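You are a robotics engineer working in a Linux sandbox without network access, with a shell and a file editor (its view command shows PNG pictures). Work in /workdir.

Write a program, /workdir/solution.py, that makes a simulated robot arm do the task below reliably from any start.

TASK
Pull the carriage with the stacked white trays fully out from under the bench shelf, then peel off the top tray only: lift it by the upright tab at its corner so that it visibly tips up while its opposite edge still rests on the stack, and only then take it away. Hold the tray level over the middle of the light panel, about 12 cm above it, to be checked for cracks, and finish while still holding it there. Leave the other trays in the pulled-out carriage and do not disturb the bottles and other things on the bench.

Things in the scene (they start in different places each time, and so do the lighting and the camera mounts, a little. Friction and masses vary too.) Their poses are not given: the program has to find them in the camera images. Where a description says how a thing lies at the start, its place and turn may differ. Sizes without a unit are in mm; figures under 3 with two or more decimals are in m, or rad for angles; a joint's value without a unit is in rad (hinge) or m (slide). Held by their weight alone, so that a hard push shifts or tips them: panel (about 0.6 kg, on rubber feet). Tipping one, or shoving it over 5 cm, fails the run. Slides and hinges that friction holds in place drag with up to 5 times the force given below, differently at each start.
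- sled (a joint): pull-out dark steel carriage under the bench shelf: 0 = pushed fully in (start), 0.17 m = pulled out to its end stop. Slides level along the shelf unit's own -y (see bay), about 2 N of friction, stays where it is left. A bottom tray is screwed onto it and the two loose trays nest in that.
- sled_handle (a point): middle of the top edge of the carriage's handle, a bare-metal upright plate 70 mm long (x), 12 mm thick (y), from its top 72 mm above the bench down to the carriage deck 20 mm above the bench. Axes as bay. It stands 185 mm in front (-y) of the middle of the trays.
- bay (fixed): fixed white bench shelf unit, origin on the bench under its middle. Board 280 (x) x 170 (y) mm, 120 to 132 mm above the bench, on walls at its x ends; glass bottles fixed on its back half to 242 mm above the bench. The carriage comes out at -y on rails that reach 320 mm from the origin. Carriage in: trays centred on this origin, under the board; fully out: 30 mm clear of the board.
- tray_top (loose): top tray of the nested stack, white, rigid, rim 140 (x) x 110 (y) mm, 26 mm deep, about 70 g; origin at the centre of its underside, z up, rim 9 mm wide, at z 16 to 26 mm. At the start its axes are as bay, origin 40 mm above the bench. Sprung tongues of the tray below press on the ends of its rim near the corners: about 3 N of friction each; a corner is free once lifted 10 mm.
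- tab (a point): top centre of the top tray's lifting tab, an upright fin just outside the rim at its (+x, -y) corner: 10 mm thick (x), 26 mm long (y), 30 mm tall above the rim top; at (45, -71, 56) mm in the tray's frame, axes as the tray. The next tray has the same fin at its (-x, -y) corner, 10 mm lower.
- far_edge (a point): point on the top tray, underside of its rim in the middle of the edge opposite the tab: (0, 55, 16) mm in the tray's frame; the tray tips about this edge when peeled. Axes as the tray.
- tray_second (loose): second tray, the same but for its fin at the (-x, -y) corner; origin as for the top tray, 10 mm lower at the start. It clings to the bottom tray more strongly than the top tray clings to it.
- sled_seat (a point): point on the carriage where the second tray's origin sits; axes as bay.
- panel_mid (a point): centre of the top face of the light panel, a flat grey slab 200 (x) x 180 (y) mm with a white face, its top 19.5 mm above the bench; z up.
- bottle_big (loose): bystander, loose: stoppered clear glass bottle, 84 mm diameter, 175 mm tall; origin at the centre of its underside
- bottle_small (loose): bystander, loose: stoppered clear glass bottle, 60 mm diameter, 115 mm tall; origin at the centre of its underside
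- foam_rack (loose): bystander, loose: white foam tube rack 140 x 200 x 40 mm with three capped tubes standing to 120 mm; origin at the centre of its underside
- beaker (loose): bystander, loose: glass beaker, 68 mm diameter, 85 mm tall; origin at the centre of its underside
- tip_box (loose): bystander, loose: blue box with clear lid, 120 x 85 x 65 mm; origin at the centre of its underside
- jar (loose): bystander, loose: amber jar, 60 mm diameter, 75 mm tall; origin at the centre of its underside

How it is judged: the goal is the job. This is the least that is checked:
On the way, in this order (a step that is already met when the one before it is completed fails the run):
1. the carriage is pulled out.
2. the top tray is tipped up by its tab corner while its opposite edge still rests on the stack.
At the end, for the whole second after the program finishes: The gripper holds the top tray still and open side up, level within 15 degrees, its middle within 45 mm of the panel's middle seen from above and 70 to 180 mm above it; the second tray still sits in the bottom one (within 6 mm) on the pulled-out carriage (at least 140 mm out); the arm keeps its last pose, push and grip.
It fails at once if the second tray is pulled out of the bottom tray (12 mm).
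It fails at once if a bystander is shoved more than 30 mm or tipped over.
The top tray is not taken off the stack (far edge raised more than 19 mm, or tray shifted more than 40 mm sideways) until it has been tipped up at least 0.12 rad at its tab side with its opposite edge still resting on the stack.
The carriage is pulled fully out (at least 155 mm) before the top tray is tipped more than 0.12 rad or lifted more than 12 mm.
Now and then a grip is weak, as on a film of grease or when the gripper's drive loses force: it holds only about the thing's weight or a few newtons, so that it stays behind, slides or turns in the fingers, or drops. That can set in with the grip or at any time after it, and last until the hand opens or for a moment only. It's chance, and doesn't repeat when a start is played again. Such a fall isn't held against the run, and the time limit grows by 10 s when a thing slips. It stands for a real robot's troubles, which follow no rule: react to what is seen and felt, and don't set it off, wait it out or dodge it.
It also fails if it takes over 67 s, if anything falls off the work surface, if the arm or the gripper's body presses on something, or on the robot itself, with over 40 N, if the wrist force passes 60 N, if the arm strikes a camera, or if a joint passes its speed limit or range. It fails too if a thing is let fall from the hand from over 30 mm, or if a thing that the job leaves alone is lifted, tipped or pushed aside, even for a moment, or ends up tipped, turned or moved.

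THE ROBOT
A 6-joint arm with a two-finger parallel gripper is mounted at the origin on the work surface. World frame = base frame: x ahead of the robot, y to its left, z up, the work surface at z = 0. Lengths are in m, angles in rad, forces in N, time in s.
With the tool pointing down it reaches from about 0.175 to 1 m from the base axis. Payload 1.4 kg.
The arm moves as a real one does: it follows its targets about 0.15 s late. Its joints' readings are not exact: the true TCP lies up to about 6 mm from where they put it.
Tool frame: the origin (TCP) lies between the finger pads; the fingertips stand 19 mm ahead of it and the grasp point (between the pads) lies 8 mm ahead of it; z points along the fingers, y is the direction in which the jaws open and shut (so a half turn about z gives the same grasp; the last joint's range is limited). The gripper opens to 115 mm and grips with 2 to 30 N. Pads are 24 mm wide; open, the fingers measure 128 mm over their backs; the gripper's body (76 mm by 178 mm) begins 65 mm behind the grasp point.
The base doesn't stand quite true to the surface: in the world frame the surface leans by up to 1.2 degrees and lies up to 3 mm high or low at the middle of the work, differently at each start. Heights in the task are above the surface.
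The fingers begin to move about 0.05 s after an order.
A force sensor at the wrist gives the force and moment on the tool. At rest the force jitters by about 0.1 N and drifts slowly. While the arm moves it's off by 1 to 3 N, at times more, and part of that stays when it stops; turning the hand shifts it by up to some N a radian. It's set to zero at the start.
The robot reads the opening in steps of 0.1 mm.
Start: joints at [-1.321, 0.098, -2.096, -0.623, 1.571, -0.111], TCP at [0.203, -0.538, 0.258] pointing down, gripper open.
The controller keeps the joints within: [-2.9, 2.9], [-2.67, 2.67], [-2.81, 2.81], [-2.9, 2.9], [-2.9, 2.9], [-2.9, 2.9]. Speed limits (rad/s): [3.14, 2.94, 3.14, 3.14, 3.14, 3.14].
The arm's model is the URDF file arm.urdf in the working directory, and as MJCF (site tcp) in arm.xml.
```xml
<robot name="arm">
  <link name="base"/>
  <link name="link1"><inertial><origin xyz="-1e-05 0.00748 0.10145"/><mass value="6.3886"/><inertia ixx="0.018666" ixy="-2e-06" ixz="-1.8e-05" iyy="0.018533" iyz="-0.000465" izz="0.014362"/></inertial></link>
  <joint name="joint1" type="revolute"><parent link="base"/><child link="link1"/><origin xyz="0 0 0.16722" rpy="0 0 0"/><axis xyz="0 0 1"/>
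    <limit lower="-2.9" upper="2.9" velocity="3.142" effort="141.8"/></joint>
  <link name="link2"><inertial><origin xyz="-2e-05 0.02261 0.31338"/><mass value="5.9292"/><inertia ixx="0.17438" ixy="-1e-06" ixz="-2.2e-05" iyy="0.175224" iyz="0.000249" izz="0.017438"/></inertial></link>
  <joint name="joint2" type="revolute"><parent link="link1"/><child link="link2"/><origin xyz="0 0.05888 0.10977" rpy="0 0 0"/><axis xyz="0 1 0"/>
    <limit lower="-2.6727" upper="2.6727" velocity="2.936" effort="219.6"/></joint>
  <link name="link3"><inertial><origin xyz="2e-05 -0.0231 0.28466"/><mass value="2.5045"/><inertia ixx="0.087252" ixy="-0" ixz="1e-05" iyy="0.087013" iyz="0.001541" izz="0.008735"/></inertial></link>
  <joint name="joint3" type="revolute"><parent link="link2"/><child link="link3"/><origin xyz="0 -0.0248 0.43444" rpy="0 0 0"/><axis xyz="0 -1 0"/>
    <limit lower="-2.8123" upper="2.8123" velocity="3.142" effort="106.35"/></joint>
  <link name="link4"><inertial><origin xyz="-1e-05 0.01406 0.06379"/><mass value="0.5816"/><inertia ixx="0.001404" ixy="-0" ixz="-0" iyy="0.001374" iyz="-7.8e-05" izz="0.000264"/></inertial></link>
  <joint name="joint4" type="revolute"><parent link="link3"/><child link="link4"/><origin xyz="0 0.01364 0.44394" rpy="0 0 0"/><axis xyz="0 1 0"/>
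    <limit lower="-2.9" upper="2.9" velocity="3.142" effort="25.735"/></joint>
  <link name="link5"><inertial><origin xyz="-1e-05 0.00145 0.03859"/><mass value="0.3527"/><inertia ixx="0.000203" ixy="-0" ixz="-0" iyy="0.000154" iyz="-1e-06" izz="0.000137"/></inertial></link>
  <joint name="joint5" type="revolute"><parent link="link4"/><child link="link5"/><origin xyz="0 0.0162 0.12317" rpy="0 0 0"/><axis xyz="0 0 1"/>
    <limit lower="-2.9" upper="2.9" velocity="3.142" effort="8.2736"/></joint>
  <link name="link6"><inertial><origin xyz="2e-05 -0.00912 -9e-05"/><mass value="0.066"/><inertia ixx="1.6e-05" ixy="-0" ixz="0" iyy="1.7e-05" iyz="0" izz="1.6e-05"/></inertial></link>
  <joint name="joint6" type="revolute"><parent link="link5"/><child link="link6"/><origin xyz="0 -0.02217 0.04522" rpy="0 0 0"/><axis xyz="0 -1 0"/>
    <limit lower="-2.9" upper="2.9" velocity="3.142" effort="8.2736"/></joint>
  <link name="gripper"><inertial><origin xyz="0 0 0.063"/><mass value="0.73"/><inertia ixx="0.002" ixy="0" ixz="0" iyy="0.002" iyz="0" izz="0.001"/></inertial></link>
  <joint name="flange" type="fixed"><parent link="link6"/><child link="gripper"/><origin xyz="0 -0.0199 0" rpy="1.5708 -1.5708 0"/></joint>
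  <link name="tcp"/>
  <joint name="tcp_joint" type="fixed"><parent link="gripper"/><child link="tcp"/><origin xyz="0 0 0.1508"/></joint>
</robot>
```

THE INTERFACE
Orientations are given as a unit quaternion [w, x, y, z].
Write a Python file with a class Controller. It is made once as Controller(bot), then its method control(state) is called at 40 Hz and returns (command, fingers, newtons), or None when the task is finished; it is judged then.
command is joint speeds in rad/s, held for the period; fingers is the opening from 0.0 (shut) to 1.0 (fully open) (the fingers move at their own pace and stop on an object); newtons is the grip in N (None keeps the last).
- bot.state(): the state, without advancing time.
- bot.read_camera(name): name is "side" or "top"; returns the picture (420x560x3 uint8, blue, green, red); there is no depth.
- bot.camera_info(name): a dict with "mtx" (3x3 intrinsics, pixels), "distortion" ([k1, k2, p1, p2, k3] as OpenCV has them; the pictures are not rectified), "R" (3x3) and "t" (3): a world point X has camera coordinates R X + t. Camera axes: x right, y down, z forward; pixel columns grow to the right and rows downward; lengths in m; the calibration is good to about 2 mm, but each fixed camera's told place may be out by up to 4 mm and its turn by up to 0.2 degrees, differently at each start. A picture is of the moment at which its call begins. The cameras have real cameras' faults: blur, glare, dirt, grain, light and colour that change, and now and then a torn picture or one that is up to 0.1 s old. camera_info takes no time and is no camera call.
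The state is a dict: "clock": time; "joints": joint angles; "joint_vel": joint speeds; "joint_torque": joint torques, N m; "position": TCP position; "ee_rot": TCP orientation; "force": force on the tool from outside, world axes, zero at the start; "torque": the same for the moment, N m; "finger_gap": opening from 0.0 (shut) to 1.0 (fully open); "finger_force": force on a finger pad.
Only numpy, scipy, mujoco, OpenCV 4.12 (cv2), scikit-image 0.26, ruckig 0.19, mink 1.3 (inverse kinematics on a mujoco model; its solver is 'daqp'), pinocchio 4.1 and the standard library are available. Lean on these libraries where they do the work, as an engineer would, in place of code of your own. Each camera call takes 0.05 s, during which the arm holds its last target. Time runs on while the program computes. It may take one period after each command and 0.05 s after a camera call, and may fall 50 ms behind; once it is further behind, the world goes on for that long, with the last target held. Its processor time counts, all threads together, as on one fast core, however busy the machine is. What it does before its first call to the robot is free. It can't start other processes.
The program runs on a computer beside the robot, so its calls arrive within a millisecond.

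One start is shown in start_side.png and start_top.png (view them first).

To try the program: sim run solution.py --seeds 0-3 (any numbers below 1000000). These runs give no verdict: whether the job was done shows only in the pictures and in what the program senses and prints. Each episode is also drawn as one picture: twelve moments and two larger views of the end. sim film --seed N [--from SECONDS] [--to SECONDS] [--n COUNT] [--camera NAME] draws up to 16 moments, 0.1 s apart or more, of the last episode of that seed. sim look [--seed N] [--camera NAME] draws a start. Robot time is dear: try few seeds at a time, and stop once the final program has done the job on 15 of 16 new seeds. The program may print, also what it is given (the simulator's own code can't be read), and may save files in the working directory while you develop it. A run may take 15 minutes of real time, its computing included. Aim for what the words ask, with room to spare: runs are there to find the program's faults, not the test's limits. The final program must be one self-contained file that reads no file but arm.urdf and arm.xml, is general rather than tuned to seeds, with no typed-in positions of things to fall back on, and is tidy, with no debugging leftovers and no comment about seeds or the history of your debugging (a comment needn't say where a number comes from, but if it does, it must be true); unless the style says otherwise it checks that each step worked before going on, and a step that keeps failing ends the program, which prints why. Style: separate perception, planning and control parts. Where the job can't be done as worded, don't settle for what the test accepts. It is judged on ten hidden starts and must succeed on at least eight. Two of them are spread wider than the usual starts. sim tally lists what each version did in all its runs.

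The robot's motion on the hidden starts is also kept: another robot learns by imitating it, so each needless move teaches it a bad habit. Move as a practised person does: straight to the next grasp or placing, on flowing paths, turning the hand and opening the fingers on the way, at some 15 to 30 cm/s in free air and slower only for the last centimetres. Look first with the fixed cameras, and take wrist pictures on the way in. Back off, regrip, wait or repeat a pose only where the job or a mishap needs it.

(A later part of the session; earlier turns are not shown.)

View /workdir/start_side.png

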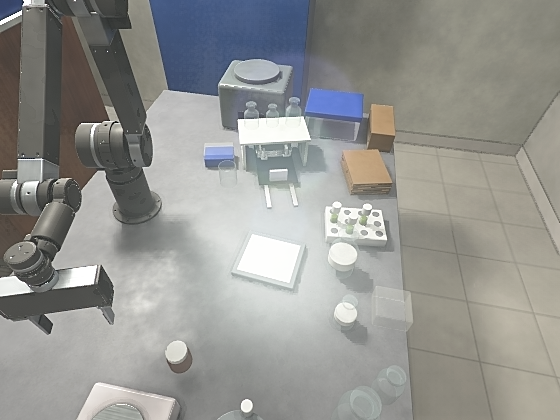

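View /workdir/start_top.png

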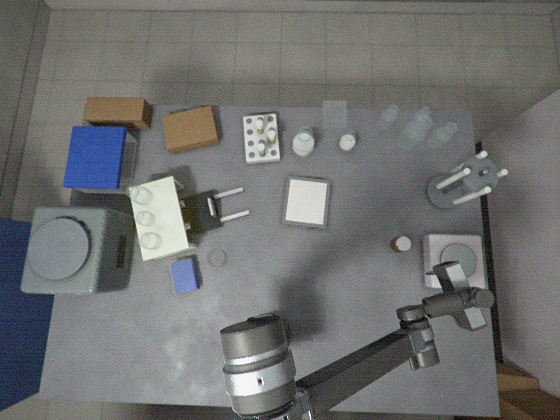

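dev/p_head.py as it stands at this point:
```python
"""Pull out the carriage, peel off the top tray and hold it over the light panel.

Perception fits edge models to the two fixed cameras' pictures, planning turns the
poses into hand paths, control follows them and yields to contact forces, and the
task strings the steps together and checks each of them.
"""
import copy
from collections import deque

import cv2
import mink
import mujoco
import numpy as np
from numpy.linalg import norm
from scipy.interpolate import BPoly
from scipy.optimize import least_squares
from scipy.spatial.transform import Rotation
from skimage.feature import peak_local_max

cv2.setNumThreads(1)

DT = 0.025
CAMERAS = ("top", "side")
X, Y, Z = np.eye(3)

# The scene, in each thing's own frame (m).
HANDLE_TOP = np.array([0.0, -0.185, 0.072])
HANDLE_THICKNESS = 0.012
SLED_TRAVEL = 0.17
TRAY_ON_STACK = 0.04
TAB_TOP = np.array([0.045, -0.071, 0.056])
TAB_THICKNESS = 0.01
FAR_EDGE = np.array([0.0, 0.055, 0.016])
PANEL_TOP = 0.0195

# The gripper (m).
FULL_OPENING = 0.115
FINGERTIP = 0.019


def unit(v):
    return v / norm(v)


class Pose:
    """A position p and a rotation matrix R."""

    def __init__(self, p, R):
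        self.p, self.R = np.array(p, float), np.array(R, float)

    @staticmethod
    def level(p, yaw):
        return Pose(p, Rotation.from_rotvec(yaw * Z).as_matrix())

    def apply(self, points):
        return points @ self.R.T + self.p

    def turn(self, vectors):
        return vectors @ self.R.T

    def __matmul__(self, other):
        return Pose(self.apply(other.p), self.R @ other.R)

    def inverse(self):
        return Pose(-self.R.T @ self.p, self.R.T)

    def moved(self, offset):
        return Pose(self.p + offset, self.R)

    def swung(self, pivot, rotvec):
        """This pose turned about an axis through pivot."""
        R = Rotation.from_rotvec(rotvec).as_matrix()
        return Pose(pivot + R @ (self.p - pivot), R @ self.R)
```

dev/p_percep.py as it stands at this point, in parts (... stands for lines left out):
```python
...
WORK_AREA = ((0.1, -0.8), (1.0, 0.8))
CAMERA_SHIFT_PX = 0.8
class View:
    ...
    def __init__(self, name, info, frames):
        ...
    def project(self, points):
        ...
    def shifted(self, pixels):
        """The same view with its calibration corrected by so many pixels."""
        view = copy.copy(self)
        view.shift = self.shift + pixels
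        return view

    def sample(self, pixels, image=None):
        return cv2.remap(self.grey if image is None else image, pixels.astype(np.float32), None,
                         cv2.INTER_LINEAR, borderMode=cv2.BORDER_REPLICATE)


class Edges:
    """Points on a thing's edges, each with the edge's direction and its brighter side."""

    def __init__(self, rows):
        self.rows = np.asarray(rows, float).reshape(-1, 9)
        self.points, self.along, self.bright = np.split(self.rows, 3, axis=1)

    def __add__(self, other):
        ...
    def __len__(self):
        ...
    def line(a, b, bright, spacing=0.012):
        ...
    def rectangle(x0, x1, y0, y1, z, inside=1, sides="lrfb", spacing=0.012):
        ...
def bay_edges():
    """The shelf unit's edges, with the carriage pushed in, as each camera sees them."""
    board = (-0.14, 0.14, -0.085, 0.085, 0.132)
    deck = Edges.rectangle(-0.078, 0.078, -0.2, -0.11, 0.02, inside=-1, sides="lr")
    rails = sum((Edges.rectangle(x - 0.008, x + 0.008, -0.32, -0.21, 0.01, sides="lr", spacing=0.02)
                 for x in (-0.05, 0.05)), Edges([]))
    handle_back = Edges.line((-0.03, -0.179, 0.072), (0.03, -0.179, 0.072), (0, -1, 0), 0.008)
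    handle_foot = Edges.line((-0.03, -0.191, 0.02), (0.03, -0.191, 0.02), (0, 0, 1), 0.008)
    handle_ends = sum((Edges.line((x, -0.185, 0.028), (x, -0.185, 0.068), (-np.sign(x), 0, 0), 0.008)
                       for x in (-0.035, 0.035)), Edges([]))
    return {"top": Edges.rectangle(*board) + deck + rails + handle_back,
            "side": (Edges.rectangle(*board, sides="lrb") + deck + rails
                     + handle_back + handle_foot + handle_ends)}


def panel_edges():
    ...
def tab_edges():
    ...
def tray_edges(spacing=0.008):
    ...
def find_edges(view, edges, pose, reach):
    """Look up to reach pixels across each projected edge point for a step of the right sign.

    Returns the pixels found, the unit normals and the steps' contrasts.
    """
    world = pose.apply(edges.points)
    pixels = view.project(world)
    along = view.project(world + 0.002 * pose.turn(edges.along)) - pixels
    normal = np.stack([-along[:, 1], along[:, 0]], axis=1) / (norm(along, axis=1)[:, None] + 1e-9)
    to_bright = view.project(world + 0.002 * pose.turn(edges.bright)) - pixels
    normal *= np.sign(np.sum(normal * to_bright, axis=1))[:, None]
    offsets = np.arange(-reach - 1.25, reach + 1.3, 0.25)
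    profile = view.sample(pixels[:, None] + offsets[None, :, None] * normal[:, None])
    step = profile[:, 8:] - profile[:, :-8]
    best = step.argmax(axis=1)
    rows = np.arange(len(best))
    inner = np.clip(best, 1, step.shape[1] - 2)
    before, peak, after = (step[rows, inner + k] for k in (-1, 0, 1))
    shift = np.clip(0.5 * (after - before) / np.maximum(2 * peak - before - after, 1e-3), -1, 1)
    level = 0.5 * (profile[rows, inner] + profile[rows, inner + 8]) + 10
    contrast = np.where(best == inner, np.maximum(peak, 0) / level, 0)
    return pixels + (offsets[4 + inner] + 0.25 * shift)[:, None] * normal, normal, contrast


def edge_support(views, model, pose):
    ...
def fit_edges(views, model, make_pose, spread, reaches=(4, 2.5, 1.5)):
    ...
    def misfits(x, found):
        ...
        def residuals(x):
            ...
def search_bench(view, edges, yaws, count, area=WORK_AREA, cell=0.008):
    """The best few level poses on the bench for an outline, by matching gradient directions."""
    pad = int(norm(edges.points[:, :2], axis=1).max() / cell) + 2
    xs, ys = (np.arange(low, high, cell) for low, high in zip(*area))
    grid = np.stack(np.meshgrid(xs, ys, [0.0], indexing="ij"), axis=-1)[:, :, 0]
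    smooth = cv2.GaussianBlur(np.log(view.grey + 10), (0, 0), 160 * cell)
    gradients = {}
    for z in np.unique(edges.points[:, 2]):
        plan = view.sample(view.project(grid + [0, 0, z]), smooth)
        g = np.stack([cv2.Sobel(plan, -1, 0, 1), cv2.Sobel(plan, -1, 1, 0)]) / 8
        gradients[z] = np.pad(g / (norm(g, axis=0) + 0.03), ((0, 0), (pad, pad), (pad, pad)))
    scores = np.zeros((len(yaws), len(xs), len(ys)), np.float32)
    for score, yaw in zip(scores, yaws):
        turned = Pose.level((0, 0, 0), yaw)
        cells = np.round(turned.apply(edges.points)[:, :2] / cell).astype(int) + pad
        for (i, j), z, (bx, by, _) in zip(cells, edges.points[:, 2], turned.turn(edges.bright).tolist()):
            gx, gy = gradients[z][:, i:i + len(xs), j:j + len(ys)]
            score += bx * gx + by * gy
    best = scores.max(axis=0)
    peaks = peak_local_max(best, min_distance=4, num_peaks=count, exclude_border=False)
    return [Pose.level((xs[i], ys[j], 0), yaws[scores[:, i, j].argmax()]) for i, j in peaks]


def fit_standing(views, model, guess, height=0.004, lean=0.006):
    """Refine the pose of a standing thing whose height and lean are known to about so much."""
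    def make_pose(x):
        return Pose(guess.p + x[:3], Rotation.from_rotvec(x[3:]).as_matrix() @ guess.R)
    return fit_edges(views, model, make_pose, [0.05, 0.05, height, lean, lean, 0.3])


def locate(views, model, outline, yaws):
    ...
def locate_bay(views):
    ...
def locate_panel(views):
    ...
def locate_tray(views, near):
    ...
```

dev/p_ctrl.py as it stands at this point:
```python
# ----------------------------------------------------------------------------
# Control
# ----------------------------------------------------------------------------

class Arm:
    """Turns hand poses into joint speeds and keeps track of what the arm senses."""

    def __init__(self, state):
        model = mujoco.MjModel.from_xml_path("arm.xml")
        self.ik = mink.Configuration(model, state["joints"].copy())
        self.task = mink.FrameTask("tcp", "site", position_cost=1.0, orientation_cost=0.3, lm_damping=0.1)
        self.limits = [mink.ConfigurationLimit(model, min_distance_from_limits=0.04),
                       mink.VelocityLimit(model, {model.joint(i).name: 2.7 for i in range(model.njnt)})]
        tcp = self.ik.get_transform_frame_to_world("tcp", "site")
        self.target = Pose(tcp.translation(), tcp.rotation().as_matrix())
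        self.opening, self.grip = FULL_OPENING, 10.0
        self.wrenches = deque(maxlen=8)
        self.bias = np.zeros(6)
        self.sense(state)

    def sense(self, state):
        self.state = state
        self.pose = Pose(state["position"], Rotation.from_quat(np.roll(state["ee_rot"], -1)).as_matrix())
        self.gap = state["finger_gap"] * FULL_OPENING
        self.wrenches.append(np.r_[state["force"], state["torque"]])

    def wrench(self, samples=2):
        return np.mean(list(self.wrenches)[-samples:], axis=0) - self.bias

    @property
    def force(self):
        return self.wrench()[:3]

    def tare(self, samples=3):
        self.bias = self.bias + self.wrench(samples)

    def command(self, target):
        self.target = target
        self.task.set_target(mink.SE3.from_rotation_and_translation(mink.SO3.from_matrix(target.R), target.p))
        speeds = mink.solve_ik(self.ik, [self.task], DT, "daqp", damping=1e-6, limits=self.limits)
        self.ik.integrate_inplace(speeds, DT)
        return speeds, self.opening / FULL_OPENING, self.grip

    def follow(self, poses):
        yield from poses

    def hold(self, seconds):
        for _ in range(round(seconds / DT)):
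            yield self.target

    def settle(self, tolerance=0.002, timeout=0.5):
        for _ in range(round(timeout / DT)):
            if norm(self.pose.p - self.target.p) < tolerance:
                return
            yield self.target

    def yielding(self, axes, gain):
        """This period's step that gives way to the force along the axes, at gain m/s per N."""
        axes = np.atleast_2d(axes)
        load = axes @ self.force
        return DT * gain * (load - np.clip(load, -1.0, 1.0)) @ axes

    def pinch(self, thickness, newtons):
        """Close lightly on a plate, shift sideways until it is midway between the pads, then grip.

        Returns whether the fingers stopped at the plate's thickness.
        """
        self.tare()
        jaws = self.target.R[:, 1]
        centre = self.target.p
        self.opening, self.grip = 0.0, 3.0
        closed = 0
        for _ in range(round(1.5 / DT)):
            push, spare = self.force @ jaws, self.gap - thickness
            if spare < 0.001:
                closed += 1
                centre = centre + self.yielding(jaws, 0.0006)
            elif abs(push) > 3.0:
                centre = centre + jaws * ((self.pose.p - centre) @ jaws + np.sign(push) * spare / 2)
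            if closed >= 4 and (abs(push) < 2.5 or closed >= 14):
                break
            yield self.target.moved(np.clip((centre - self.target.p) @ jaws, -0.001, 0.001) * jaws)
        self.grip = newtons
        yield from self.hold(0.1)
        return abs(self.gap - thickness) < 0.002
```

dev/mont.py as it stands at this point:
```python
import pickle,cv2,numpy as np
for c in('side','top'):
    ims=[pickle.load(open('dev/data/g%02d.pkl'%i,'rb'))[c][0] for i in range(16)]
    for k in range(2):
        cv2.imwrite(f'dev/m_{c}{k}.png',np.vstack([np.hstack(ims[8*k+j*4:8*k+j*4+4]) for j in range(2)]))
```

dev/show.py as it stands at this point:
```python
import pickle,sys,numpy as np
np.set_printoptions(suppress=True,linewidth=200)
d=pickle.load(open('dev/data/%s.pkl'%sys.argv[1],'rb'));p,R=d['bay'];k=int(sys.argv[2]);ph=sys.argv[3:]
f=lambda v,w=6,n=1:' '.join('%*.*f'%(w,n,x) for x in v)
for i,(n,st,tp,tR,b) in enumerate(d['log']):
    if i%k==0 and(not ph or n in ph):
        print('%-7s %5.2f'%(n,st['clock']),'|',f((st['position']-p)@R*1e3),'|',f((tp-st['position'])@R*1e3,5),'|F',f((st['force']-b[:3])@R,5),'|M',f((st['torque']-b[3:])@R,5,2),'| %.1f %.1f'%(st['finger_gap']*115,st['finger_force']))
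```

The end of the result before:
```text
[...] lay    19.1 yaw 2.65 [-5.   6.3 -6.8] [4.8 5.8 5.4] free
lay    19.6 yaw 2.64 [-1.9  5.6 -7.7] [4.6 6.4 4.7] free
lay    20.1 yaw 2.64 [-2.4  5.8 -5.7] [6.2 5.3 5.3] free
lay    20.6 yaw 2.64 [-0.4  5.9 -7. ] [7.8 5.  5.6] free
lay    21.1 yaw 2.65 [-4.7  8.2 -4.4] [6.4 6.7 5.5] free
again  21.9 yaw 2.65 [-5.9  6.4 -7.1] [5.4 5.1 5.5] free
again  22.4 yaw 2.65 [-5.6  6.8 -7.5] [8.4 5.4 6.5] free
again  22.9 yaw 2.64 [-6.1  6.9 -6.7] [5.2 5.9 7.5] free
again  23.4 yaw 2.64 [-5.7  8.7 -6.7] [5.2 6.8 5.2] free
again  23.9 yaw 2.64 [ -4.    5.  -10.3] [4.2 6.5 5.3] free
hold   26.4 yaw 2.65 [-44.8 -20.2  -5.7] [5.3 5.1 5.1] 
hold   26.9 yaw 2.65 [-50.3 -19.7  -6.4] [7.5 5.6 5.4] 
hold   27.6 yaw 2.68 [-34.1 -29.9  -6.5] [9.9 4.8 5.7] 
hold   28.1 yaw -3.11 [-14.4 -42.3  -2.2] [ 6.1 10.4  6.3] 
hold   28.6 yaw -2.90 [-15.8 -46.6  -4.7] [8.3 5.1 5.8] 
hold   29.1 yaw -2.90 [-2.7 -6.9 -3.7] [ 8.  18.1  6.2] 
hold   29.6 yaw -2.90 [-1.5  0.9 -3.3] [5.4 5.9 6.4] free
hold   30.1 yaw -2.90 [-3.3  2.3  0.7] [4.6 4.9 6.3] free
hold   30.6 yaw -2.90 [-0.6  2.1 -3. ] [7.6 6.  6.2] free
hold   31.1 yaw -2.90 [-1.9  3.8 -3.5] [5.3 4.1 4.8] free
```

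```bash
cd /workdir; cat > solution.py <<'E'
"""Pull out the carriage, peel off the top tray and hold it over the light panel.

Perception fits edge models to the two fixed cameras' pictures, planning turns the
poses found into hand paths, control follows them and feels for contact, and the
task strings the steps together, checks each one and recovers from slips.
Units are metres, radians, newtons and seconds.
"""
import copy
from collections import deque

import cv2
import mink
import mujoco
import numpy as np
from numpy.linalg import norm
from scipy.interpolate import BPoly
from scipy.optimize import least_squares
from scipy.spatial.transform import Rotation
from skimage.feature import peak_local_max

cv2.setNumThreads(1)

DT = 0.025
GRAVITY = 9.81
X, Y, Z = np.eye(3)

# The things, each in its own frame.
HANDLE_TOP = np.array([0.0, -0.185, 0.072])
HANDLE_THICKNESS = 0.012
SLED_TRAVEL = 0.17
TRAY_ON_STACK = 0.04
RIM_TOP = 0.026
TAB_TOP = np.array([0.045, -0.071, 0.056])
TAB_THICKNESS = 0.01
FAR_EDGE = np.array([0.0, 0.055, 0.016])
PANEL_TOP = 0.0195


class Failure(Exception):
    """A step that cannot be made to work."""


def unit(v):
    return v / norm(v)


class Pose:
    """A position p and a rotation matrix R."""

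    def __init__(self, p, R):
        self.p, self.R = np.array(p, float), np.array(R, float)

    @staticmethod
    def level(p, yaw=0.0):
        return Pose(p, Rotation.from_rotvec(yaw * Z).as_matrix())

    @property
    def yaw(self):
        return np.arctan2(self.R[1, 0], self.R[0, 0])

    def apply(self, points):
        return points @ self.R.T + self.p

    def turn(self, vectors):
        return vectors @ self.R.T

    def __matmul__(self, other):
        return Pose(self.apply(other.p), self.R @ other.R)

    def inverse(self):
        return Pose(-self.R.T @ self.p, self.R.T)

    def moved(self, offset):
        return Pose(self.p + offset, self.R)

    def swung(self, pivot, rotvec):
        """This pose turned about an axis through pivot."""
        R = Rotation.from_rotvec(rotvec).as_matrix()
        return Pose(pivot + R @ (self.p - pivot), R @ self.R)

    def rotvec_to(self, other):
        return Rotation.from_matrix(other.R @ self.R.T).as_rotvec()


# ----------------------------------------------------------------------------
# Perception
# ----------------------------------------------------------------------------

CAMERAS = ("top", "side")
CAMERA_SHIFT_PX = 0.8                       # likely error of a camera's calibration
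WORK_AREA = ((0.1, -0.8), (1.0, 0.8))       # the part of the bench that is searched


class View:
    """A grey picture, cleared of haze, together with the calibration of its camera."""

    def __init__(self, name, info, frames):
        self.name = name
        self.info = info
        self.centre = -info["R"].T @ info["t"]
        self.shift = np.zeros(2)
        greys = [cv2.cvtColor(f, cv2.COLOR_BGR2GRAY) for f in frames]
        grey = cv2.GaussianBlur(np.median(greys, axis=0).astype(np.float32), (0, 0), 0.6)
        self.grey = np.maximum(grey - np.float32(np.percentile(grey[::4, ::4], 1)), 0)

    def project(self, points):
        """Pixels of world points (much quicker than cv2.projectPoints, which adds a Jacobian)."""
        cam = points @ self.info["R"].T + self.info["t"]
        x, y = cam[..., 0] / cam[..., 2], cam[..., 1] / cam[..., 2]
        k1, k2, p1, p2, k3 = self.info["distortion"]
        r2 = x * x + y * y
        radial = 1 + r2 * (k1 + r2 * (k2 + r2 * k3))
        u = x * radial + 2 * p1 * x * y + p2 * (r2 + 2 * x * x)
        v = y * radial + 2 * p2 * x * y + p1 * (r2 + 2 * y * y)
        mtx = self.info["mtx"]
        return np.stack([mtx[0, 0] * u + mtx[0, 2], mtx[1, 1] * v + mtx[1, 2]], axis=-1) + self.shift

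    def shifted(self, pixels):
        """The same view with its calibration corrected by so many pixels."""
        view = copy.copy(self)
        view.shift = self.shift + pixels
        return view

    def sample(self, pixels, image=None):
        return cv2.remap(self.grey if image is None else image, pixels.astype(np.float32), None,
                         cv2.INTER_LINEAR, borderMode=cv2.BORDER_REPLICATE)


def take_views(bot):
    """One view per camera, top first; the median of three frames removes grain and tears."""
    rounds = [[bot.read_camera(name) for name in CAMERAS] for _ in range(3)]
    return [View(name, bot.camera_info(name), frames) for name, frames in zip(CAMERAS, zip(*rounds))]


class Edges:
    """Points on a thing's edges, each with the edge's direction and its brighter side."""

    def __init__(self, rows=()):
        self.rows = np.asarray(rows, float).reshape(-1, 9)
        self.points, self.along, self.bright = np.split(self.rows, 3, axis=1)

    def __add__(self, other):
        return Edges(np.vstack([self.rows, other.rows]))

    @staticmethod
    def line(a, b, bright, spacing=0.008):
        a, b = np.array(a, float), np.array(b, float)
        n = max(2, round(norm(b - a) / spacing))
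        return Edges([[*(a + (b - a) * (i + 0.5) / n), *unit(b - a), *bright] for i in range(n)])

    @staticmethod
    def rectangle(x0, x1, y0, y1, z, inside=1, sides="lrfb", spacing=0.012):
        """Left, right, front and back of a level rectangle, bright (+1) or dark (-1) inside."""
        lines = {"l": ((x0, y0, z), (x0, y1, z), inside * X),
                 "r": ((x1, y0, z), (x1, y1, z), -inside * X),
                 "f": ((x0, y0, z), (x1, y0, z), inside * Y),
                 "b": ((x0, y1, z), (x1, y1, z), -inside * Y)}
        return sum((Edges.line(*lines[side], spacing) for side in sides), Edges())


BOARD = (-0.14, 0.14, -0.085, 0.085, 0.132)
DECK_FRONT = (-0.078, 0.078, -0.2, -0.11, 0.02)
PANEL_FACE = (-0.085, 0.085, -0.075, 0.075, PANEL_TOP)


def bay_model():
    """The shelf unit's edges, with the carriage pushed in, as each camera sees them."""
    shared = (Edges.rectangle(*DECK_FRONT, inside=-1, sides="lr")
              + Edges.rectangle(-0.058, -0.042, -0.32, -0.21, 0.01, sides="lr", spacing=0.02)
              + Edges.rectangle(0.042, 0.058, -0.32, -0.21, 0.01, sides="lr", spacing=0.02)
              + Edges.line((-0.03, -0.179, 0.072), (0.03, -0.179, 0.072), -Y))
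    handle_face = (Edges.line((-0.03, -0.191, 0.02), (0.03, -0.191, 0.02), Z)
                   + Edges.line((-0.035, -0.185, 0.028), (-0.035, -0.185, 0.068), X)
                   + Edges.line((0.035, -0.185, 0.028), (0.035, -0.185, 0.068), -X))
    return {"top": shared + Edges.rectangle(*BOARD),
            "side": shared + Edges.rectangle(*BOARD, sides="lrb") + handle_face}


def rim_edges(spacing=0.008):
    return (Edges.rectangle(-0.07, 0.07, -0.055, 0.055, RIM_TOP, spacing=spacing)
            + Edges.rectangle(-0.061, 0.061, -0.046, 0.046, RIM_TOP, inside=-1, spacing=spacing))


def tab_edges():
    """The top of the tab and the wider foot it stands on."""
    x, y, z = TAB_TOP
    return (Edges.rectangle(x - 0.005, x + 0.005, y - 0.013, y + 0.013, z, sides="lrf", spacing=0.006)
            + Edges.rectangle(x - 0.011, x + 0.011, y - 0.013, y + 0.013, 0.024, sides="lrf", spacing=0.006))


def find_edges(view, edges, pose, reach):
    """Look up to reach pixels across each projected edge point for a step of the right sign.

    Returns the pixels found, the unit normals and the steps' contrasts.
    """
    world = pose.apply(edges.points)
    pixels = view.project(world)
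    along = view.project(world + 0.002 * pose.turn(edges.along)) - pixels
    normal = np.stack([-along[:, 1], along[:, 0]], axis=1) / (norm(along, axis=1)[:, None] + 1e-9)
    to_bright = view.project(world + 0.002 * pose.turn(edges.bright)) - pixels
    normal *= np.sign(np.sum(normal * to_bright, axis=1))[:, None]
    offsets = np.arange(-reach - 1.25, reach + 1.3, 0.25)
    profile = view.sample(pixels[:, None] + offsets[None, :, None] * normal[:, None])
    step = profile[:, 8:] - profile[:, :-8]
    best = step.argmax(axis=1)
    rows = np.arange(len(best))
    inner = np.clip(best, 1, step.shape[1] - 2)
    before, peak, after = (step[rows, inner + k] for k in (-1, 0, 1))
    between = np.clip(0.5 * (after - before) / np.maximum(2 * peak - before - after, 1e-3), -1, 1)
    brightness = 0.5 * (profile[rows, inner] + profile[rows, inner + 8]) + 10
    contrast = np.where(best == inner, np.maximum(peak, 0) / brightness, 0)
    return pixels + (offsets[4 + inner] + 0.25 * between)[:, None] * normal, normal, contrast


def edge_support(views, model, pose):
    """How much of the model (0 to 1) shows at this pose, in the mean over the cameras."""
    return np.mean([np.tanh(find_edges(v, model[v.name], pose, 1.25)[2] / 0.1).mean() for v in views])


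def fit_pose(views, model, guess, height=0.004, lean=0.006):
    """Refine the pose of a standing thing whose height and lean are known to about so much.

    Each camera may also be out by a small shift. Returns the pose and its edge support.
    """
    spread = np.r_[0.05, 0.05, height, lean, lean, 0.3, np.full(2 * len(views), CAMERA_SHIFT_PX)]

    def unpack(x):
        pose = Pose(guess.p + x[:3], Rotation.from_rotvec(x[3:6]).as_matrix() @ guess.R)
        return pose, [v.shifted(shift) for v, shift in zip(views, x[6:].reshape(-1, 2))]

    def residuals(x, found, outlier):
        pose, shifted = unpack(x)
        parts = []
        for view, (pixels, normal, contrast) in zip(shifted, found):
            miss = np.sum((view.project(pose.apply(model[view.name].points)) - pixels) * normal, axis=1)
            cauchy = outlier * np.sign(miss) * np.sqrt(np.log1p((miss / outlier) ** 2))
            parts.append(np.tanh(contrast / 0.15) * cauchy)
        return np.concatenate([*parts, x / spread])

    x = np.zeros(len(spread))
    for reach in (4, 2.5, 1.5):
        pose, shifted = unpack(x)
        found = [find_edges(v, model[v.name], pose, reach) for v in shifted]
        x = least_squares(residuals, x, args=(found, 0.3 * reach), x_scale=spread,
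                          method="lm", xtol=1e-3, ftol=1e-3).x
    pose, shifted = unpack(x)
    return pose, edge_support(shifted, model, pose)


def search_bench(view, edges, yaw_range, count, area=WORK_AREA, cell=0.008):
    """The best few level poses on the bench for an outline, by matching gradient directions."""
    yaws = np.arange(0, yaw_range, np.radians(5))
    pad = int(norm(edges.points[:, :2], axis=1).max() / cell) + 2
    xs, ys = (np.arange(low, high, cell) for low, high in zip(*area))
    grid = np.stack(np.meshgrid(xs, ys, [0.0], indexing="ij"), axis=-1)[:, :, 0]
    smooth = cv2.GaussianBlur(np.log(view.grey + 10), (0, 0), 160 * cell)
    gradients = {}
    for z in np.unique(edges.points[:, 2]):
        plan = view.sample(view.project(grid + z * Z), smooth)
        g = np.stack([cv2.Sobel(plan, -1, 0, 1), cv2.Sobel(plan, -1, 1, 0)]) / 8
        gradients[z] = np.pad(g / (norm(g, axis=0) + 0.03), ((0, 0), (pad, pad), (pad, pad)))
    scores = np.zeros((len(yaws), len(xs), len(ys)), np.float32)
    for score, yaw in zip(scores, yaws):
        turned = Pose.level((0, 0, 0), yaw)
        cells = np.round(turned.apply(edges.points)[:, :2] / cell).astype(int) + pad
        for (i, j), z, (bx, by, _) in zip(cells, edges.points[:, 2], turned.turn(edges.bright).tolist()):
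            gx, gy = gradients[z][:, i:i + len(xs), j:j + len(ys)]
            score += bx * gx + by * gy
    peaks = peak_local_max(scores.max(axis=0), min_distance=round(0.032 / cell), num_peaks=count,
                           exclude_border=False)
    return [Pose.level((xs[i], ys[j], 0), yaws[scores[:, i, j].argmax()]) for i, j in peaks]


def best_fit(fits):
    return max(fits, key=lambda fit: fit[1], default=(None, 0.0))


def locate_bay(views):
    """The shelf unit's pose and its support."""
    outline = Edges.rectangle(*BOARD, spacing=0.035) + Edges.rectangle(*DECK_FRONT, -1, "lrf", spacing=0.03)
    model = bay_model()
    return best_fit(fit_pose(views, model, guess) for guess in search_bench(views[0], outline, 2 * np.pi, 3))


def locate_panel(views):
    """The panel's pose and its support, which is less if the face is not plain."""
    model = dict.fromkeys(CAMERAS, Edges.rectangle(*PANEL_FACE))
    inside = np.stack(np.meshgrid(np.linspace(-0.07, 0.07, 20), np.linspace(-0.06, 0.06, 20), [PANEL_TOP]), -1)
    fits = []
    for guess in search_bench(views[0], Edges.rectangle(*PANEL_FACE, spacing=0.025), np.pi, 4):
        pose, support = fit_pose(views, model, guess)
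        face = views[0].sample(views[0].project(pose.apply(inside[:, :, 0])))
        pattern = np.abs(face - cv2.blur(face, (5, 5))).mean() / (face.mean() + 10)
        fits.append((pose, support - 3 * pattern))
    return best_fit(fits)


def locate_tray(views, near, stack):
    """The pose and support of the top tray lying open side up somewhere around the point near.

    The rim gives the place and the tab the way round. The stack always shows a rim, so a
    tray there counts for less.
    """
    top = views[0]
    rim, tab = dict.fromkeys(CAMERAS, rim_edges()), dict.fromkeys(CAMERAS, tab_edges())
    fits = []
    for guess in search_bench(top, rim_edges(0.02), np.pi, 4, (near[:2] - 0.28, near[:2] + 0.28), 0.004):
        to_camera = top.centre - guess.apply(RIM_TOP * Z)
        pose, support = best_fit(fit_pose(views, rim, guess.moved(to_camera * z / to_camera[2]), 0.01, 0.1)
                                 for z in (0.0, PANEL_TOP, TRAY_ON_STACK + 0.005))
        if norm((pose.p - stack.p)[:2]) < 0.02:
            support -= 0.15
        for way_round in (pose, pose @ Pose.level((0, 0, 0), np.pi)):
            fits.append((way_round, 0.6 * support + 0.4 * edge_support(views, tab, way_round)))
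    return best_fit(fits)


# ----------------------------------------------------------------------------
# Planning: each plan is a sequence of TCP poses, one per control period
# ----------------------------------------------------------------------------

FREE_SPEED = 0.28
NEAR_SPEED = 0.06
ACCELERATION = 0.7
TURN_RADIUS = 0.11      # a turn of one radian is paced like a move of this length
PEEL_ANGLE = 0.33
HOLD_HEIGHT = 0.117
HANDLE_GRASP = HANDLE_TOP + (0, -0.003, -0.001)     # a little forward, to keep the hand off the board
TAB_GRASP = TAB_TOP + (0, 0, -0.003)


def curve(start, via, end, turn_between=(0.0, 0.85)):
    """A Bezier path from pose to pose, drawn towards the via points and turning on the way."""
    points = BPoly(np.array([start.p, *via, end.p])[:, None], [0, 1])
    turn = start.rotvec_to(end)

    def path(s):
        part = np.interp(s, turn_between, (0, 1))
        return Pose(points(s), Rotation.from_rotvec(part * part * (3 - 2 * part) * turn).as_matrix() @ start.R)
    return path


def paced(path, speed=FREE_SPEED, slow_start=0.0, slow_end=0.0, slow_speed=NEAR_SPEED):
    """Go along path(0..1) from rest to rest, slowly over the given first and last stretches."""
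    s = np.linspace(0, 1, 61)
    poses = [path(k) for k in s]
    moves = norm(np.diff([pose.p for pose in poses], axis=0), axis=1)
    turns = Rotation.from_matrix([b.R @ a.R.T for a, b in zip(poses, poses[1:])]).magnitude()
    run = np.r_[0, np.cumsum(np.hypot(moves, TURN_RADIUS * turns) + 1e-9)]
    done = np.linspace(0, run[-1], 400)
    squares = [np.full(len(done), speed ** 2)]
    for distance, slow in ((done, slow_start), (run[-1] - done, slow_end)):
        squares += [2 * ACCELERATION * distance,
                    slow_speed ** 2 + 2 * ACCELERATION * np.maximum(distance - slow, 0)]
    v = np.sqrt(np.min(squares, axis=0))
    times = np.r_[0, np.cumsum(2 * np.diff(done) / (v[1:] + v[:-1]))]
    ticks = np.arange(DT, times[-1] + DT, DT)
    return (path(k) for k in np.interp(np.interp(ticks, times, done), run, s))


def azimuth(p):
    return np.arctan2(p[1], p[0])


def plan_grasp(thing, point, jaws, hand, wrist, then):
    """The hand pose at a point of a thing, fingers down and opening along jaws (thing's frame).

    Of the two ways round it takes the one that suits the last joint, now at wrist, both
    there and at the place it goes to then.
    """
    def cost(grasp):
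        turn = hand.rotvec_to(grasp)[2]
        joint = max(abs(wrist - turn + azimuth(p) - azimuth(hand.p)) for p in (grasp.p, then))
        return abs(turn) + joint ** 2 / 2

    return min((thing @ Pose(point, np.column_stack([np.cross(way, -Z), way, -Z])) for way in (jaws, -jaws)),
               key=cost)


def plan_line(start, end, speed=FREE_SPEED):
    return paced(curve(start, [], end), speed)


def plan_reach(hand, grasp):
    """From up in the air, over whatever is on the bench and down onto a grasp."""
    above = grasp.p - 0.19 * grasp.R[:, 2]
    return paced(curve(hand, [above, above], grasp), slow_end=0.015)


def plan_hop(hand, grasp):
    """Up from one grasp and down onto another close by."""
    return paced(curve(hand, [hand.p + 0.1 * Z, grasp.p + 0.09 * Z], grasp, (0.1, 0.9)), slow_end=0.015)


def plan_pull(hand, outwards, left):
    """Pull to beyond an end stop expected left metres away, creeping wherever it may be met."""
    return paced(curve(hand, [], hand.moved((left + 0.02) * outwards)), 0.16, slow_end=0.036, slow_speed=0.025)


def plan_peel(hand, tray):
    """Swing the tab up about a line just inside the far edge, which keeps that edge down."""
    pivot = tray.apply(FAR_EDGE - 0.002 * Y)
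    return paced(lambda s: hand.swung(pivot, -s * PEEL_ANGLE * tray.R[:, 0]), NEAR_SPEED)


def plan_carry(hand, tray, hold):
    """Lift the tray away from the shelf, level it, and take it over the bottles to the hold."""
    if norm((hold.p - hand.p)[:2]) < 0.06:
        return paced(curve(hand, [hand.p + 0.05 * Z], hold), slow_start=0.01)
    up = np.r_[(hand.p - 0.03 * tray.R[:, 1])[:2], hold.p[2] + 0.075]
    over = hold.p + 0.07 * Z
    return paced(curve(hand, [up, up, over, over], hold, (0.03, 0.28)), slow_start=0.015)


def plan_lay_down(hand, lying, grasp):
    """Two plans: lower a hanging tray until its far edge is near the surface, then hinge it flat."""
    end = lying @ grasp
    start = Pose(lying.apply(np.array([TAB_TOP[0], 0.025, 0.158])), end.R)
    via = [start.p + lying.turn(np.array(step)) for step in ((0, 0, -0.025), (0, -0.06, -0.03))]
    return (plan_line(hand, start, 0.15),
            paced(curve(start, [*via, end.p + 0.035 * Z], end), 0.12, slow_end=0.01, slow_speed=0.04))


def plan_step_aside(hand, spot):
    """Up and towards the base, out of both cameras' sight of a spot on the bench."""
    bearing = azimuth(spot) + 0.6
    aside = Pose((0.3 * np.cos(bearing), 0.3 * np.sin(bearing), 0.3), hand.R)
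    return paced(curve(hand, [np.r_[hand.p[:2], 0.3]], aside))


# ----------------------------------------------------------------------------
# Control: motions are generators that yield the TCP target for each period
# ----------------------------------------------------------------------------

FULL_OPENING = 0.115
READY_OPENING = 0.045
LIGHT_GRIP = 3.0
HAND_MASS_MOMENT = 0.057    # kg m about the force sensor, fitted to moves with an empty hand


class Arm:
    """Turns TCP targets into joint speeds and keeps track of what the arm feels."""

    def __init__(self, state):
        model = mujoco.MjModel.from_xml_path("arm.xml")
        self.ik = mink.Configuration(model, np.array(state["joints"]))
        self.tcp_task = mink.FrameTask("tcp", "site", position_cost=1.0, orientation_cost=0.3, lm_damping=0.1)
        self.limits = [mink.ConfigurationLimit(model, min_distance_from_limits=0.04),
                       mink.VelocityLimit(model, {model.joint(i).name: 2.6 for i in range(model.njnt)})]
        tcp = self.ik.get_transform_frame_to_world("tcp", "site")
        self.target = Pose(tcp.translation(), tcp.rotation().as_matrix())
        self.opening, self.grip = FULL_OPENING, LIGHT_GRIP
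        self.states = deque(maxlen=40)
        self.force_bias = np.zeros(3)
        self.sense(state)

    def sense(self, state):
        self.states.append(state)
        self.pose = Pose(state["position"], Rotation.from_quat(np.roll(state["ee_rot"], -1)).as_matrix())
        self.gap = state["finger_gap"] * FULL_OPENING
        self.wrist = state["joints"][-1]

    def command(self, target):
        self.target = target
        self.tcp_task.set_target(mink.SE3.from_rotation_and_translation(mink.SO3.from_matrix(target.R), target.p))
        speeds = mink.solve_ik(self.ik, [self.tcp_task], DT, "daqp", damping=1e-6, limits=self.limits)
        self.ik.integrate_inplace(speeds, DT)
        return speeds, self.opening / FULL_OPENING, self.grip

    def recent(self, key, samples):
        return np.array([state[key] for state in list(self.states)[-samples:]])

    @property
    def force(self):
        return self.recent("force", 2).mean(axis=0) - self.force_bias

    @property
    def speed(self):
        return norm(np.diff(self.recent("position", 2), axis=0)) / DT

    def tare(self):
        self.force_bias = self.recent("force", 3).mean(axis=0)

    def moment(self, samples):
        """The recent mean moment on the wrist, without the hand's own weight and inertia."""
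        clock, position = self.recent("clock", samples + 4), self.recent("position", samples + 4)
        acceleration = np.gradient(np.gradient(position, clock, axis=0), clock, axis=0)[2:-2]
        fingers = Rotation.from_quat(np.roll(self.recent("ee_rot", samples), -1, axis=1)).apply(Z)
        own = HAND_MASS_MOMENT * np.cross(fingers, -GRAVITY * Z - acceleration)
        return np.mean(self.recent("torque", samples) - own, axis=0)

    def grips(self, thickness):
        return abs(self.gap - thickness) < 0.004

    def grip_is_weak(self):
        return self.recent("finger_force", 4).max() < 0.3 * self.grip

    def yielding(self, axes, gain):
        """This period's step that gives way to the force along the axes, at gain m/s per N."""
        axes = np.atleast_2d(axes)
        load = axes @ self.force
        return DT * gain * (load - np.clip(load, -1.0, 1.0)) @ axes

    def hold(self, seconds):
        for _ in range(round(seconds / DT)):
            yield self.target

    def catching_up(self, plan):
        """The plan, followed by the short wait for the lagging arm to arrive."""
        yield from plan
        for _ in range(20):
            if norm(self.pose.p - self.target.p) < 0.002:
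                return
            yield self.target

    def release(self):
        self.opening = READY_OPENING
        yield from self.hold(0.25)

    def approach(self, plan, grasp):
        """Follow the plan onto a grasp, but ease off on touching anything. Returns if it got there."""
        self.opening = READY_OPENING
        for target in self.catching_up(plan):
            if norm(self.pose.p - grasp.p) > 0.07:
                self.tare()
            elif norm(self.force) > 9.0:
                yield Pose(self.pose.p + 0.003 * Z, self.target.R)
                yield from self.hold(0.3)
                break
            yield target
        return norm(self.pose.p - grasp.p) < 0.014

    def pinch(self, thickness, newtons):
        """Close lightly on a plate, shift until it is midway between the pads, then grip.

        While only one pad touches, the hand is off centre by half of the spare gap.
        Returns whether the fingers stopped at the plate's thickness.
        """
        self.tare()
        jaws, centre = self.target.R[:, 1], self.target.p
        self.opening, self.grip = 0.0, LIGHT_GRIP
        closed_for = 0
        for _ in range(60):
            push, spare = self.force @ jaws, self.gap - thickness
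            if spare < 0.001:
                closed_for += 1
                centre = centre + self.yielding(jaws, 0.0006)
            elif abs(push) > LIGHT_GRIP:
                centre = centre + jaws * ((self.pose.p - centre) @ jaws + np.sign(push) * spare / 2)
            if closed_for >= (3 if abs(push) < LIGHT_GRIP else 9):
                break
            yield self.target.moved(np.clip((centre - self.target.p) @ jaws, -0.001, 0.001) * jaws)
        self.grip = newtons
        yield from self.hold(0.125)
        return self.grips(thickness)


# ----------------------------------------------------------------------------
# Task
# ----------------------------------------------------------------------------

TRIES = 4
HANDLE_GRIP = 12.0
TAB_GRIP = 30.0
MAX_DRAG = 10.0
LEVEL_TRAY_MOMENT = 0.043   # N m about the jaws' axis, of a level tray of nominal weight
LEVER_RATIO = 1.45          # that moment over the one about the tray's y axis


class Task:
    """The steps of the job, their checks and the recoveries."""

    def __init__(self, bot, arm):
        self.bot, self.arm = bot, arm
        self.bay = self.panel = self.stack = None
        self.empty_moment = None

    def run(self):
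        self.survey()
        yield from self.pull_carriage()
        yield from self.present_tray()
        print("Done: the top tray is held level over the light panel.")

    def survey(self):
        for _ in range(TRIES):
            views = take_views(self.bot)
            self.bay, bay_support = locate_bay(views)
            self.panel, panel_support = locate_panel(views)
            if bay_support > 0.55 and panel_support > 0.45:
                return
        raise Failure(f"cannot find the {'light panel' if bay_support > 0.55 else 'shelf unit'}")

    def pull_carriage(self):
        """Pull the carriage to its end stop, which also tells exactly where the stack stands."""
        arm, inwards = self.arm, self.bay.R[:, 1]
        grasp = plan_grasp(self.bay, HANDLE_GRASP, Y, arm.target, arm.wrist, self.bay.p)
        if not (yield from arm.approach(plan_reach(arm.target, grasp), grasp)):
            raise Failure("the way down to the handle is blocked")
        for _ in range(TRIES):
            if not (yield from arm.pinch(HANDLE_THICKNESS, HANDLE_GRIP)):
                print("The fingers did not close on the handle.")
            elif (yield from self.pull_to_stop()):
                self.stack = self.bay @ Pose.level((0, -self.pulled_out(), TRAY_ON_STACK))
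                arm.opening = READY_OPENING
                yield from plan_line(arm.target, Pose(arm.pose.p, arm.target.R))
                return
            else:
                print("The pull ended short of the end stop.")
            lag = max(arm.gap - HANDLE_THICKNESS, 0) / 2
            handle = Pose(arm.pose.p + lag * inwards, grasp.R)
            arm.opening = max(READY_OPENING, min(arm.gap + 0.02, FULL_OPENING))
            yield from arm.catching_up(plan_line(arm.target, handle))
            yield from arm.hold(0.15)
        raise Failure("cannot pull the carriage out")

    def pulled_out(self):
        return HANDLE_TOP[1] - self.bay.inverse().apply(self.arm.pose.p)[1]

    def pull_to_stop(self):
        """Returns whether the end stop was felt, as a rise of the force above the sliding drag."""
        arm = self.arm
        across, inwards, up = self.bay.R.T
        give, drags = np.zeros(3), []
        for target in arm.catching_up(plan_pull(arm.target, -inwards, SLED_TRAVEL - self.pulled_out())):
            pull = arm.force @ inwards
            if arm.speed > 0.015:
                drags.append(pull)
            drag = np.median(drags) if len(drags) > 8 else MAX_DRAG
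            if self.pulled_out() > SLED_TRAVEL - 0.02 and pull > drag + 5 and arm.speed < 0.02:
                return True
            if pull > MAX_DRAG + 12 or not arm.grips(HANDLE_THICKNESS):
                return self.pulled_out() > SLED_TRAVEL - 0.015 and pull > MAX_DRAG + 5
            give += arm.yielding([across, up], 0.00015)
            yield target.moved(give)
        return False

    def present_tray(self):
        """Bring the top tray to the hold, taking it up again from wherever a slip leaves it."""
        arm, tray, way_in = self.arm, self.stack, plan_hop
        for _ in range(TRIES + 1):
            grasp = plan_grasp(tray, TAB_GRASP, X, arm.target, arm.wrist, self.panel.p)
            if (yield from self.grasp_tab(way_in(arm.target, grasp), grasp)):
                tray = tray.moved(grasp.R[:, 1] * ((arm.target.p - grasp.p) @ grasp.R[:, 1]))
                in_hand = tray.inverse() @ arm.target
                if self.on_stack(tray) and not (yield from self.peel(tray)):
                    print("The tab slipped while peeling.")
                    way_in = plan_line
                    continue
                held = Pose.level(self.panel.p + (PANEL_TOP + HOLD_HEIGHT) * Z, tray.yaw)
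                if (yield from self.carry(tray, held, in_hand)):
                    return
                if arm.grips(TAB_THICKNESS):
                    print("The tray turned in the fingers; laying it on the panel to regrip.")
                    tray = Pose.level(self.panel.p + PANEL_TOP * Z, tray.yaw)
                    if (yield from self.lay_down(tray, in_hand)):
                        way_in = plan_line
                        continue
            print("The tab is not in the fingers; looking for the tray.")
            tray, way_in = (yield from self.find_tray()), plan_reach
        raise Failure("cannot keep hold of the top tray")

    def on_stack(self, tray):
        return norm(tray.p - self.stack.p) < 0.025 and norm(tray.rotvec_to(self.stack)) < 0.3

    def grasp_tab(self, plan, grasp):
        arm = self.arm
        if not (yield from arm.approach(plan, grasp)):
            return False
        self.empty_moment = arm.moment(14)
        if (yield from arm.pinch(TAB_THICKNESS, TAB_GRIP)):
            return True
        if arm.gap < TAB_THICKNESS:
            return False
        print("The fingertips caught the tab's foot; gripping higher.")
        yield from arm.release()
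        yield from arm.catching_up(plan_line(arm.target, grasp.moved(0.007 * Z)))
        return (yield from arm.pinch(TAB_THICKNESS, TAB_GRIP))

    def peel(self, tray):
        """Tip the tray up about its far edge; if the grip fails, leave it on the stack and let go.

        The swing is longer than the tab is tall, so a tab still in the fingers has come up.
        """
        arm, done = self.arm, [self.arm.target]
        for target in arm.catching_up(plan_peel(arm.target, tray)):
            if not arm.grips(TAB_THICKNESS) or arm.grip_is_weak():
                break
            done.append(target)
            yield target
        else:
            return True
        while done and arm.grips(TAB_THICKNESS):
            yield done.pop()
        yield from arm.release()
        return False

    def tray_moments(self, held, samples):
        """The moments of the tray's weight about the jaws' axis and about the tray's y axis."""
        return -((self.arm.moment(samples) - self.empty_moment) @ held.R)[:2]

    def carry(self, tray, held, in_hand):
        """Take the tray to the pose held. Returns whether it is there, level, in the fingers.

        A tray that sags about the jaws' axis has less leverage about it: less than it had
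        at first, and less than its weight calls for.
        """
        arm, hold = self.arm, held @ in_hand
        start, airborne, first_moment = arm.pose, 0, 0.0
        for motion in (plan_carry(arm.target, tray, hold), arm.hold(0.75)):
            for target in motion:
                if not arm.grips(TAB_THICKNESS):
                    return False
                if arm.pose.p[2] > start.p[2] + 0.02 and norm(arm.pose.rotvec_to(hold)) < 0.03:
                    airborne += 1
                    if airborne == 26:
                        first_moment = self.tray_moments(held, 20)[0]
                yield target
        if norm(arm.pose.p - hold.p) > 0.015:
            raise Failure("the arm cannot reach the hold over the panel")
        moment, sideways = self.tray_moments(held, 24)
        expected = (LEVEL_TRAY_MOMENT + LEVER_RATIO * sideways) / 2
        latest = self.tray_moments(held, 5)[0]
        return moment > max(first_moment - 0.011, 0.68 * expected) and latest > 0.5 * expected

    def lay_down(self, lying, in_hand):
        """Lay a sagging tray flat and let go. Returns whether the tab is still between the fingers."""
        arm = self.arm
        lower, hinge = plan_lay_down(arm.target, lying, in_hand)
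        for plan, grip in ((lower, TAB_GRIP), (arm.catching_up(hinge), LIGHT_GRIP)):
            arm.grip = grip
            for target in plan:
                if not arm.grips(TAB_THICKNESS):
                    return False
                yield target
        yield from arm.release()
        return True

    def find_tray(self):
        """Get out of the way and look for the tray around the place where the hand is."""
        arm = self.arm
        spot = arm.pose.p
        yield from arm.release()
        yield from arm.catching_up(plan_step_aside(arm.target, spot))
        for _ in range(TRIES):
            tray, support = locate_tray(take_views(self.bot), spot, self.stack)
            if support > 0.33:
                return tray
        raise Failure("cannot find the tray lying open side up")


class Controller:
    def __init__(self, bot):
        self.arm = Arm(bot.state())
        self.steps = Task(bot, self.arm).run()

    def control(self, state):
        self.arm.sense(state)
        try:
            return self.arm.command(next(self.steps))
        except StopIteration:
            return None
        except Failure as failure:
            print(f"Stopped: {failure}.")
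            return None
E
cat > dev/t6.py <<'E'
import pickle,time,sys
sys.path.insert(0,'.')
import solution as S
from solution import *
np.set_printoptions(suppress=True,precision=3)
ob=S.best_fit;L=[]
def bf(f):
    f=list(f);L.append(np.array(sorted([x[1] for x in f],reverse=True)));return ob(f)
S.best_fit=bf
for i in range(16):
    d=pickle.load(open('dev/data/g%02d.pkl'%i,'rb'));L.clear()
    V=[View(c,d['info'][c],d[c][:3]) for c in CAMERAS]
    b,sb=locate_bay(V);p,sp=locate_panel(V);print(i,b.p,L[0],p.p,L[1])
G=Pose(TAB_TOP+[0,0,-.004],np.column_stack([np.cross(-X,-Z),-X,-Z]))
for n in('x03','x04'):
    d=pickle.load(open('dev/data/%s.pkl'%n,'rb'))
    for ph,t,p,R,fr in d['pics']:
        if ph!='free':continue
        k=[l for l in d["log"] if l[1]["clock"]<t];l=min(k[-130:],key=lambda l:l[2][2]);T=Pose(l[2],l[3])@G.inverse()
        V=[View(c,d['info'][c],fr[c]) for c in CAMERAS];t0=time.time();P,s=locate_tray(V,T.p+[.0,.1,0],Pose(*d['bay'])@Pose.level((0,-.17,.04)));E=T.inverse()@P
        print(n,'%.1fs'%(time.time()-t0),E.p*1e3,Rotation.from_matrix(E.R).as_rotvec(),L[-1])
    for l in d['log'][:400:60]:print(l[1]['joints'][[0,5]],np.arctan2(l[3][1,1],l[3][0,1]))
E
OMP_NUM_THREADS=1 python3 dev/t6.py
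cat > dev/wrap.py <<'E'

import pickle, os, sys
_C=Controller; _tv=take_views; PICS=[]
class Controller(_C):
    def __init__(s,bot):
        _C.__init__(s,bot);s.bot=bot;s.log=[];s.mem={}
    def control(s,st):
        r=_C.control(s,st);g=s.steps;names=[]
        if g.gi_frame: s.task=g.gi_frame.f_locals['self']
        while g is not None and hasattr(g,'gi_frame') and g.gi_frame:
            names.append(g.gi_code.co_name);g=g.gi_yieldfrom
        ph=next((n for n in names[::-1] if n in('approach','pinch','pull_to_stop','peel','carry','lay_down','find_tray','pull_carriage')),'other')
        s.log.append((ph,st,s.arm.target.p,s.arm.target.R,np.r_[s.arm.force_bias,0,0,0]))
        if r is None:
            T=s.task;fr={c:[s.bot.read_camera(c)] for c in CAMERAS};PICS.append(('end',st['clock'],s.arm.pose.p,s.arm.pose.R,fr))
            nm='y%.0f_%.0f'%(T.bay.p[0]*1e4,T.bay.p[1]*1e4);print('log',nm,'yaw %.2f'%T.bay.yaw,'stack y %.4f'%T.bay.inverse().apply(T.stack.p)[1] if T.stack else '')
            pickle.dump(dict(log=s.log,pics=PICS,info={c:s.bot.camera_info(c) for c in CAMERAS},bay=(T.bay.p,T.bay.R),stack=T.stack and (T.stack.p,T.stack.R)),open('/workdir/dev/data/%s.pkl'%nm,'wb'))
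            return r
        return s.fault(ph,st,r)
    def fault(s,ph,st,r): return r
_tm=Task.tray_moments
def tm(s,h,n):
    m=_tm(s,h,n)
    if n>5: print('  moments',n,(m*1e3).round(1))
    return m
Task.tray_moments=tm
def take_views(bot):
    rounds=[[bot.read_camera(n) for n in CAMERAS] for _ in range(3)];st=bot.state()
    PICS.append(('look',st['clock'],st['position'],None,dict(zip(CAMERAS,zip(*rounds)))))
    return [View(n,bot.camera_info(n),f) for n,f in zip(CAMERAS,zip(*rounds))]
_lt=locate_tray
def locate_tray(*a):
    P,s=_lt(*a);print('  tray',P.p.round(3),Rotation.from_matrix(P.R).as_euler('xyz').round(2),round(s,2));return P,s
E
```

```text
0 [0.445 0.302 0.004] [0.905 0.357 0.214] [ 0.483 -0.427 -0.001] [0.992 0.324 0.313 0.304]
1 [0.423 0.377 0.   ] [0.924 0.347 0.329] [ 0.521 -0.241 -0.004] [0.987 0.665 0.327 0.315]
2 [0.471 0.422 0.008] [0.828 0.322 0.241] [ 0.571 -0.305 -0.002] [0.814 0.594 0.21  0.141]
3 [ 0.531  0.302 -0.002] [0.945 0.313 0.211] [ 0.546 -0.319 -0.002] [0.991 0.439 0.286 0.269]
4 [0.53  0.308 0.001] [0.993 0.298 0.252] [ 0.665 -0.176  0.   ] [0.984 0.363 0.281 0.273]
5 [0.559 0.306 0.003] [0.901 0.441 0.354] [ 0.603 -0.331 -0.001] [0.979 0.362 0.351 0.274]
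6 [0.472 0.263 0.005] [0.935 0.286 0.264] [ 0.417 -0.278 -0.001] [0.99  0.272 0.182 0.128]
7 [0.485 0.3   0.003] [0.966 0.329 0.279] [ 0.563 -0.318  0.001] [0.975 0.364 0.3   0.287]
8 [ 0.539  0.331 -0.   ] [0.983 0.301 0.225] [ 0.481 -0.282 -0.001] [0.978 0.325 0.306 0.262]
9 [0.561 0.29  0.001] [0.889 0.34  0.254] [ 0.494 -0.304  0.001] [0.972 0.357 0.335 0.266]
10 [0.464 0.246 0.005] [0.965 0.272 0.227] [ 0.664 -0.21   0.001] [0.989 0.452 0.301 0.269]
11 [ 0.5    0.428 -0.001] [0.992 0.365 0.227] [ 0.433 -0.314  0.002] [0.994 0.336 0.32  0.293]
12 [ 0.567  0.289 -0.   ] [0.962 0.269 0.187] [ 0.394 -0.348 -0.   ] [0.899 0.538 0.419 0.283]
13 [0.493 0.381 0.003] [0.903 0.379 0.318] [ 0.402 -0.223  0.002] [0.964 0.329 0.318 0.167]
14 [ 0.496  0.254 -0.002] [0.915 0.406 0.231] [ 0.607 -0.242 -0.001] [0.858 0.335 0.305 0.237]
15 [0.499 0.312 0.003] [0.92  0.353 0.231] [ 0.44  -0.188 -0.003] [0.992 0.303 0.299 0.289]
x03 1.5s [-5.057  0.521 -1.58 ] [ 0.005 -0.021  0.01 ] [0.705 0.507 0.314 0.245 0.225 0.213 0.198 0.173]
x03 1.5s [ -0.007  -8.688 -23.916] [ 0.041 -0.001 -0.053] [0.873 0.521 0.404 0.393 0.365 0.251 0.219 0.184]
[-1.321 -0.111] -2.7807763963638483
[-0.796  0.312] -2.6450591439163103
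[0.183 0.61 ] -1.8475110835288346
[0.336 0.356] -1.5917485348699918
[0.108 0.127] -1.5917485348699918
[0.029 0.053] -1.6432902569977492
[0.227 1.819] 3.1206382898123692
x04 2.0s [-1.343 -0.767 -4.081] [ 0.047  0.018 -0.   ] [0.534 0.415 0.375 0.345 0.3   0.208 0.135 0.135]
x04 1.9s [ -3.241  -0.662 -31.296] [0.021 0.013 0.001] [0.627 0.428 0.427 0.395 0.321 0.302 0.264 0.137]
[-1.321 -0.111] -2.7807975635925137
[-0.785  0.34 ] -2.666113028454323
[0.108 0.627] -2.066654142887736
[0.128 0.624] -2.066654142887736
[-0.192  0.304] -2.066654142887736
[-0.058  1.586] 2.745084481234172
[0.007 2.076] 2.6457337116610677
```

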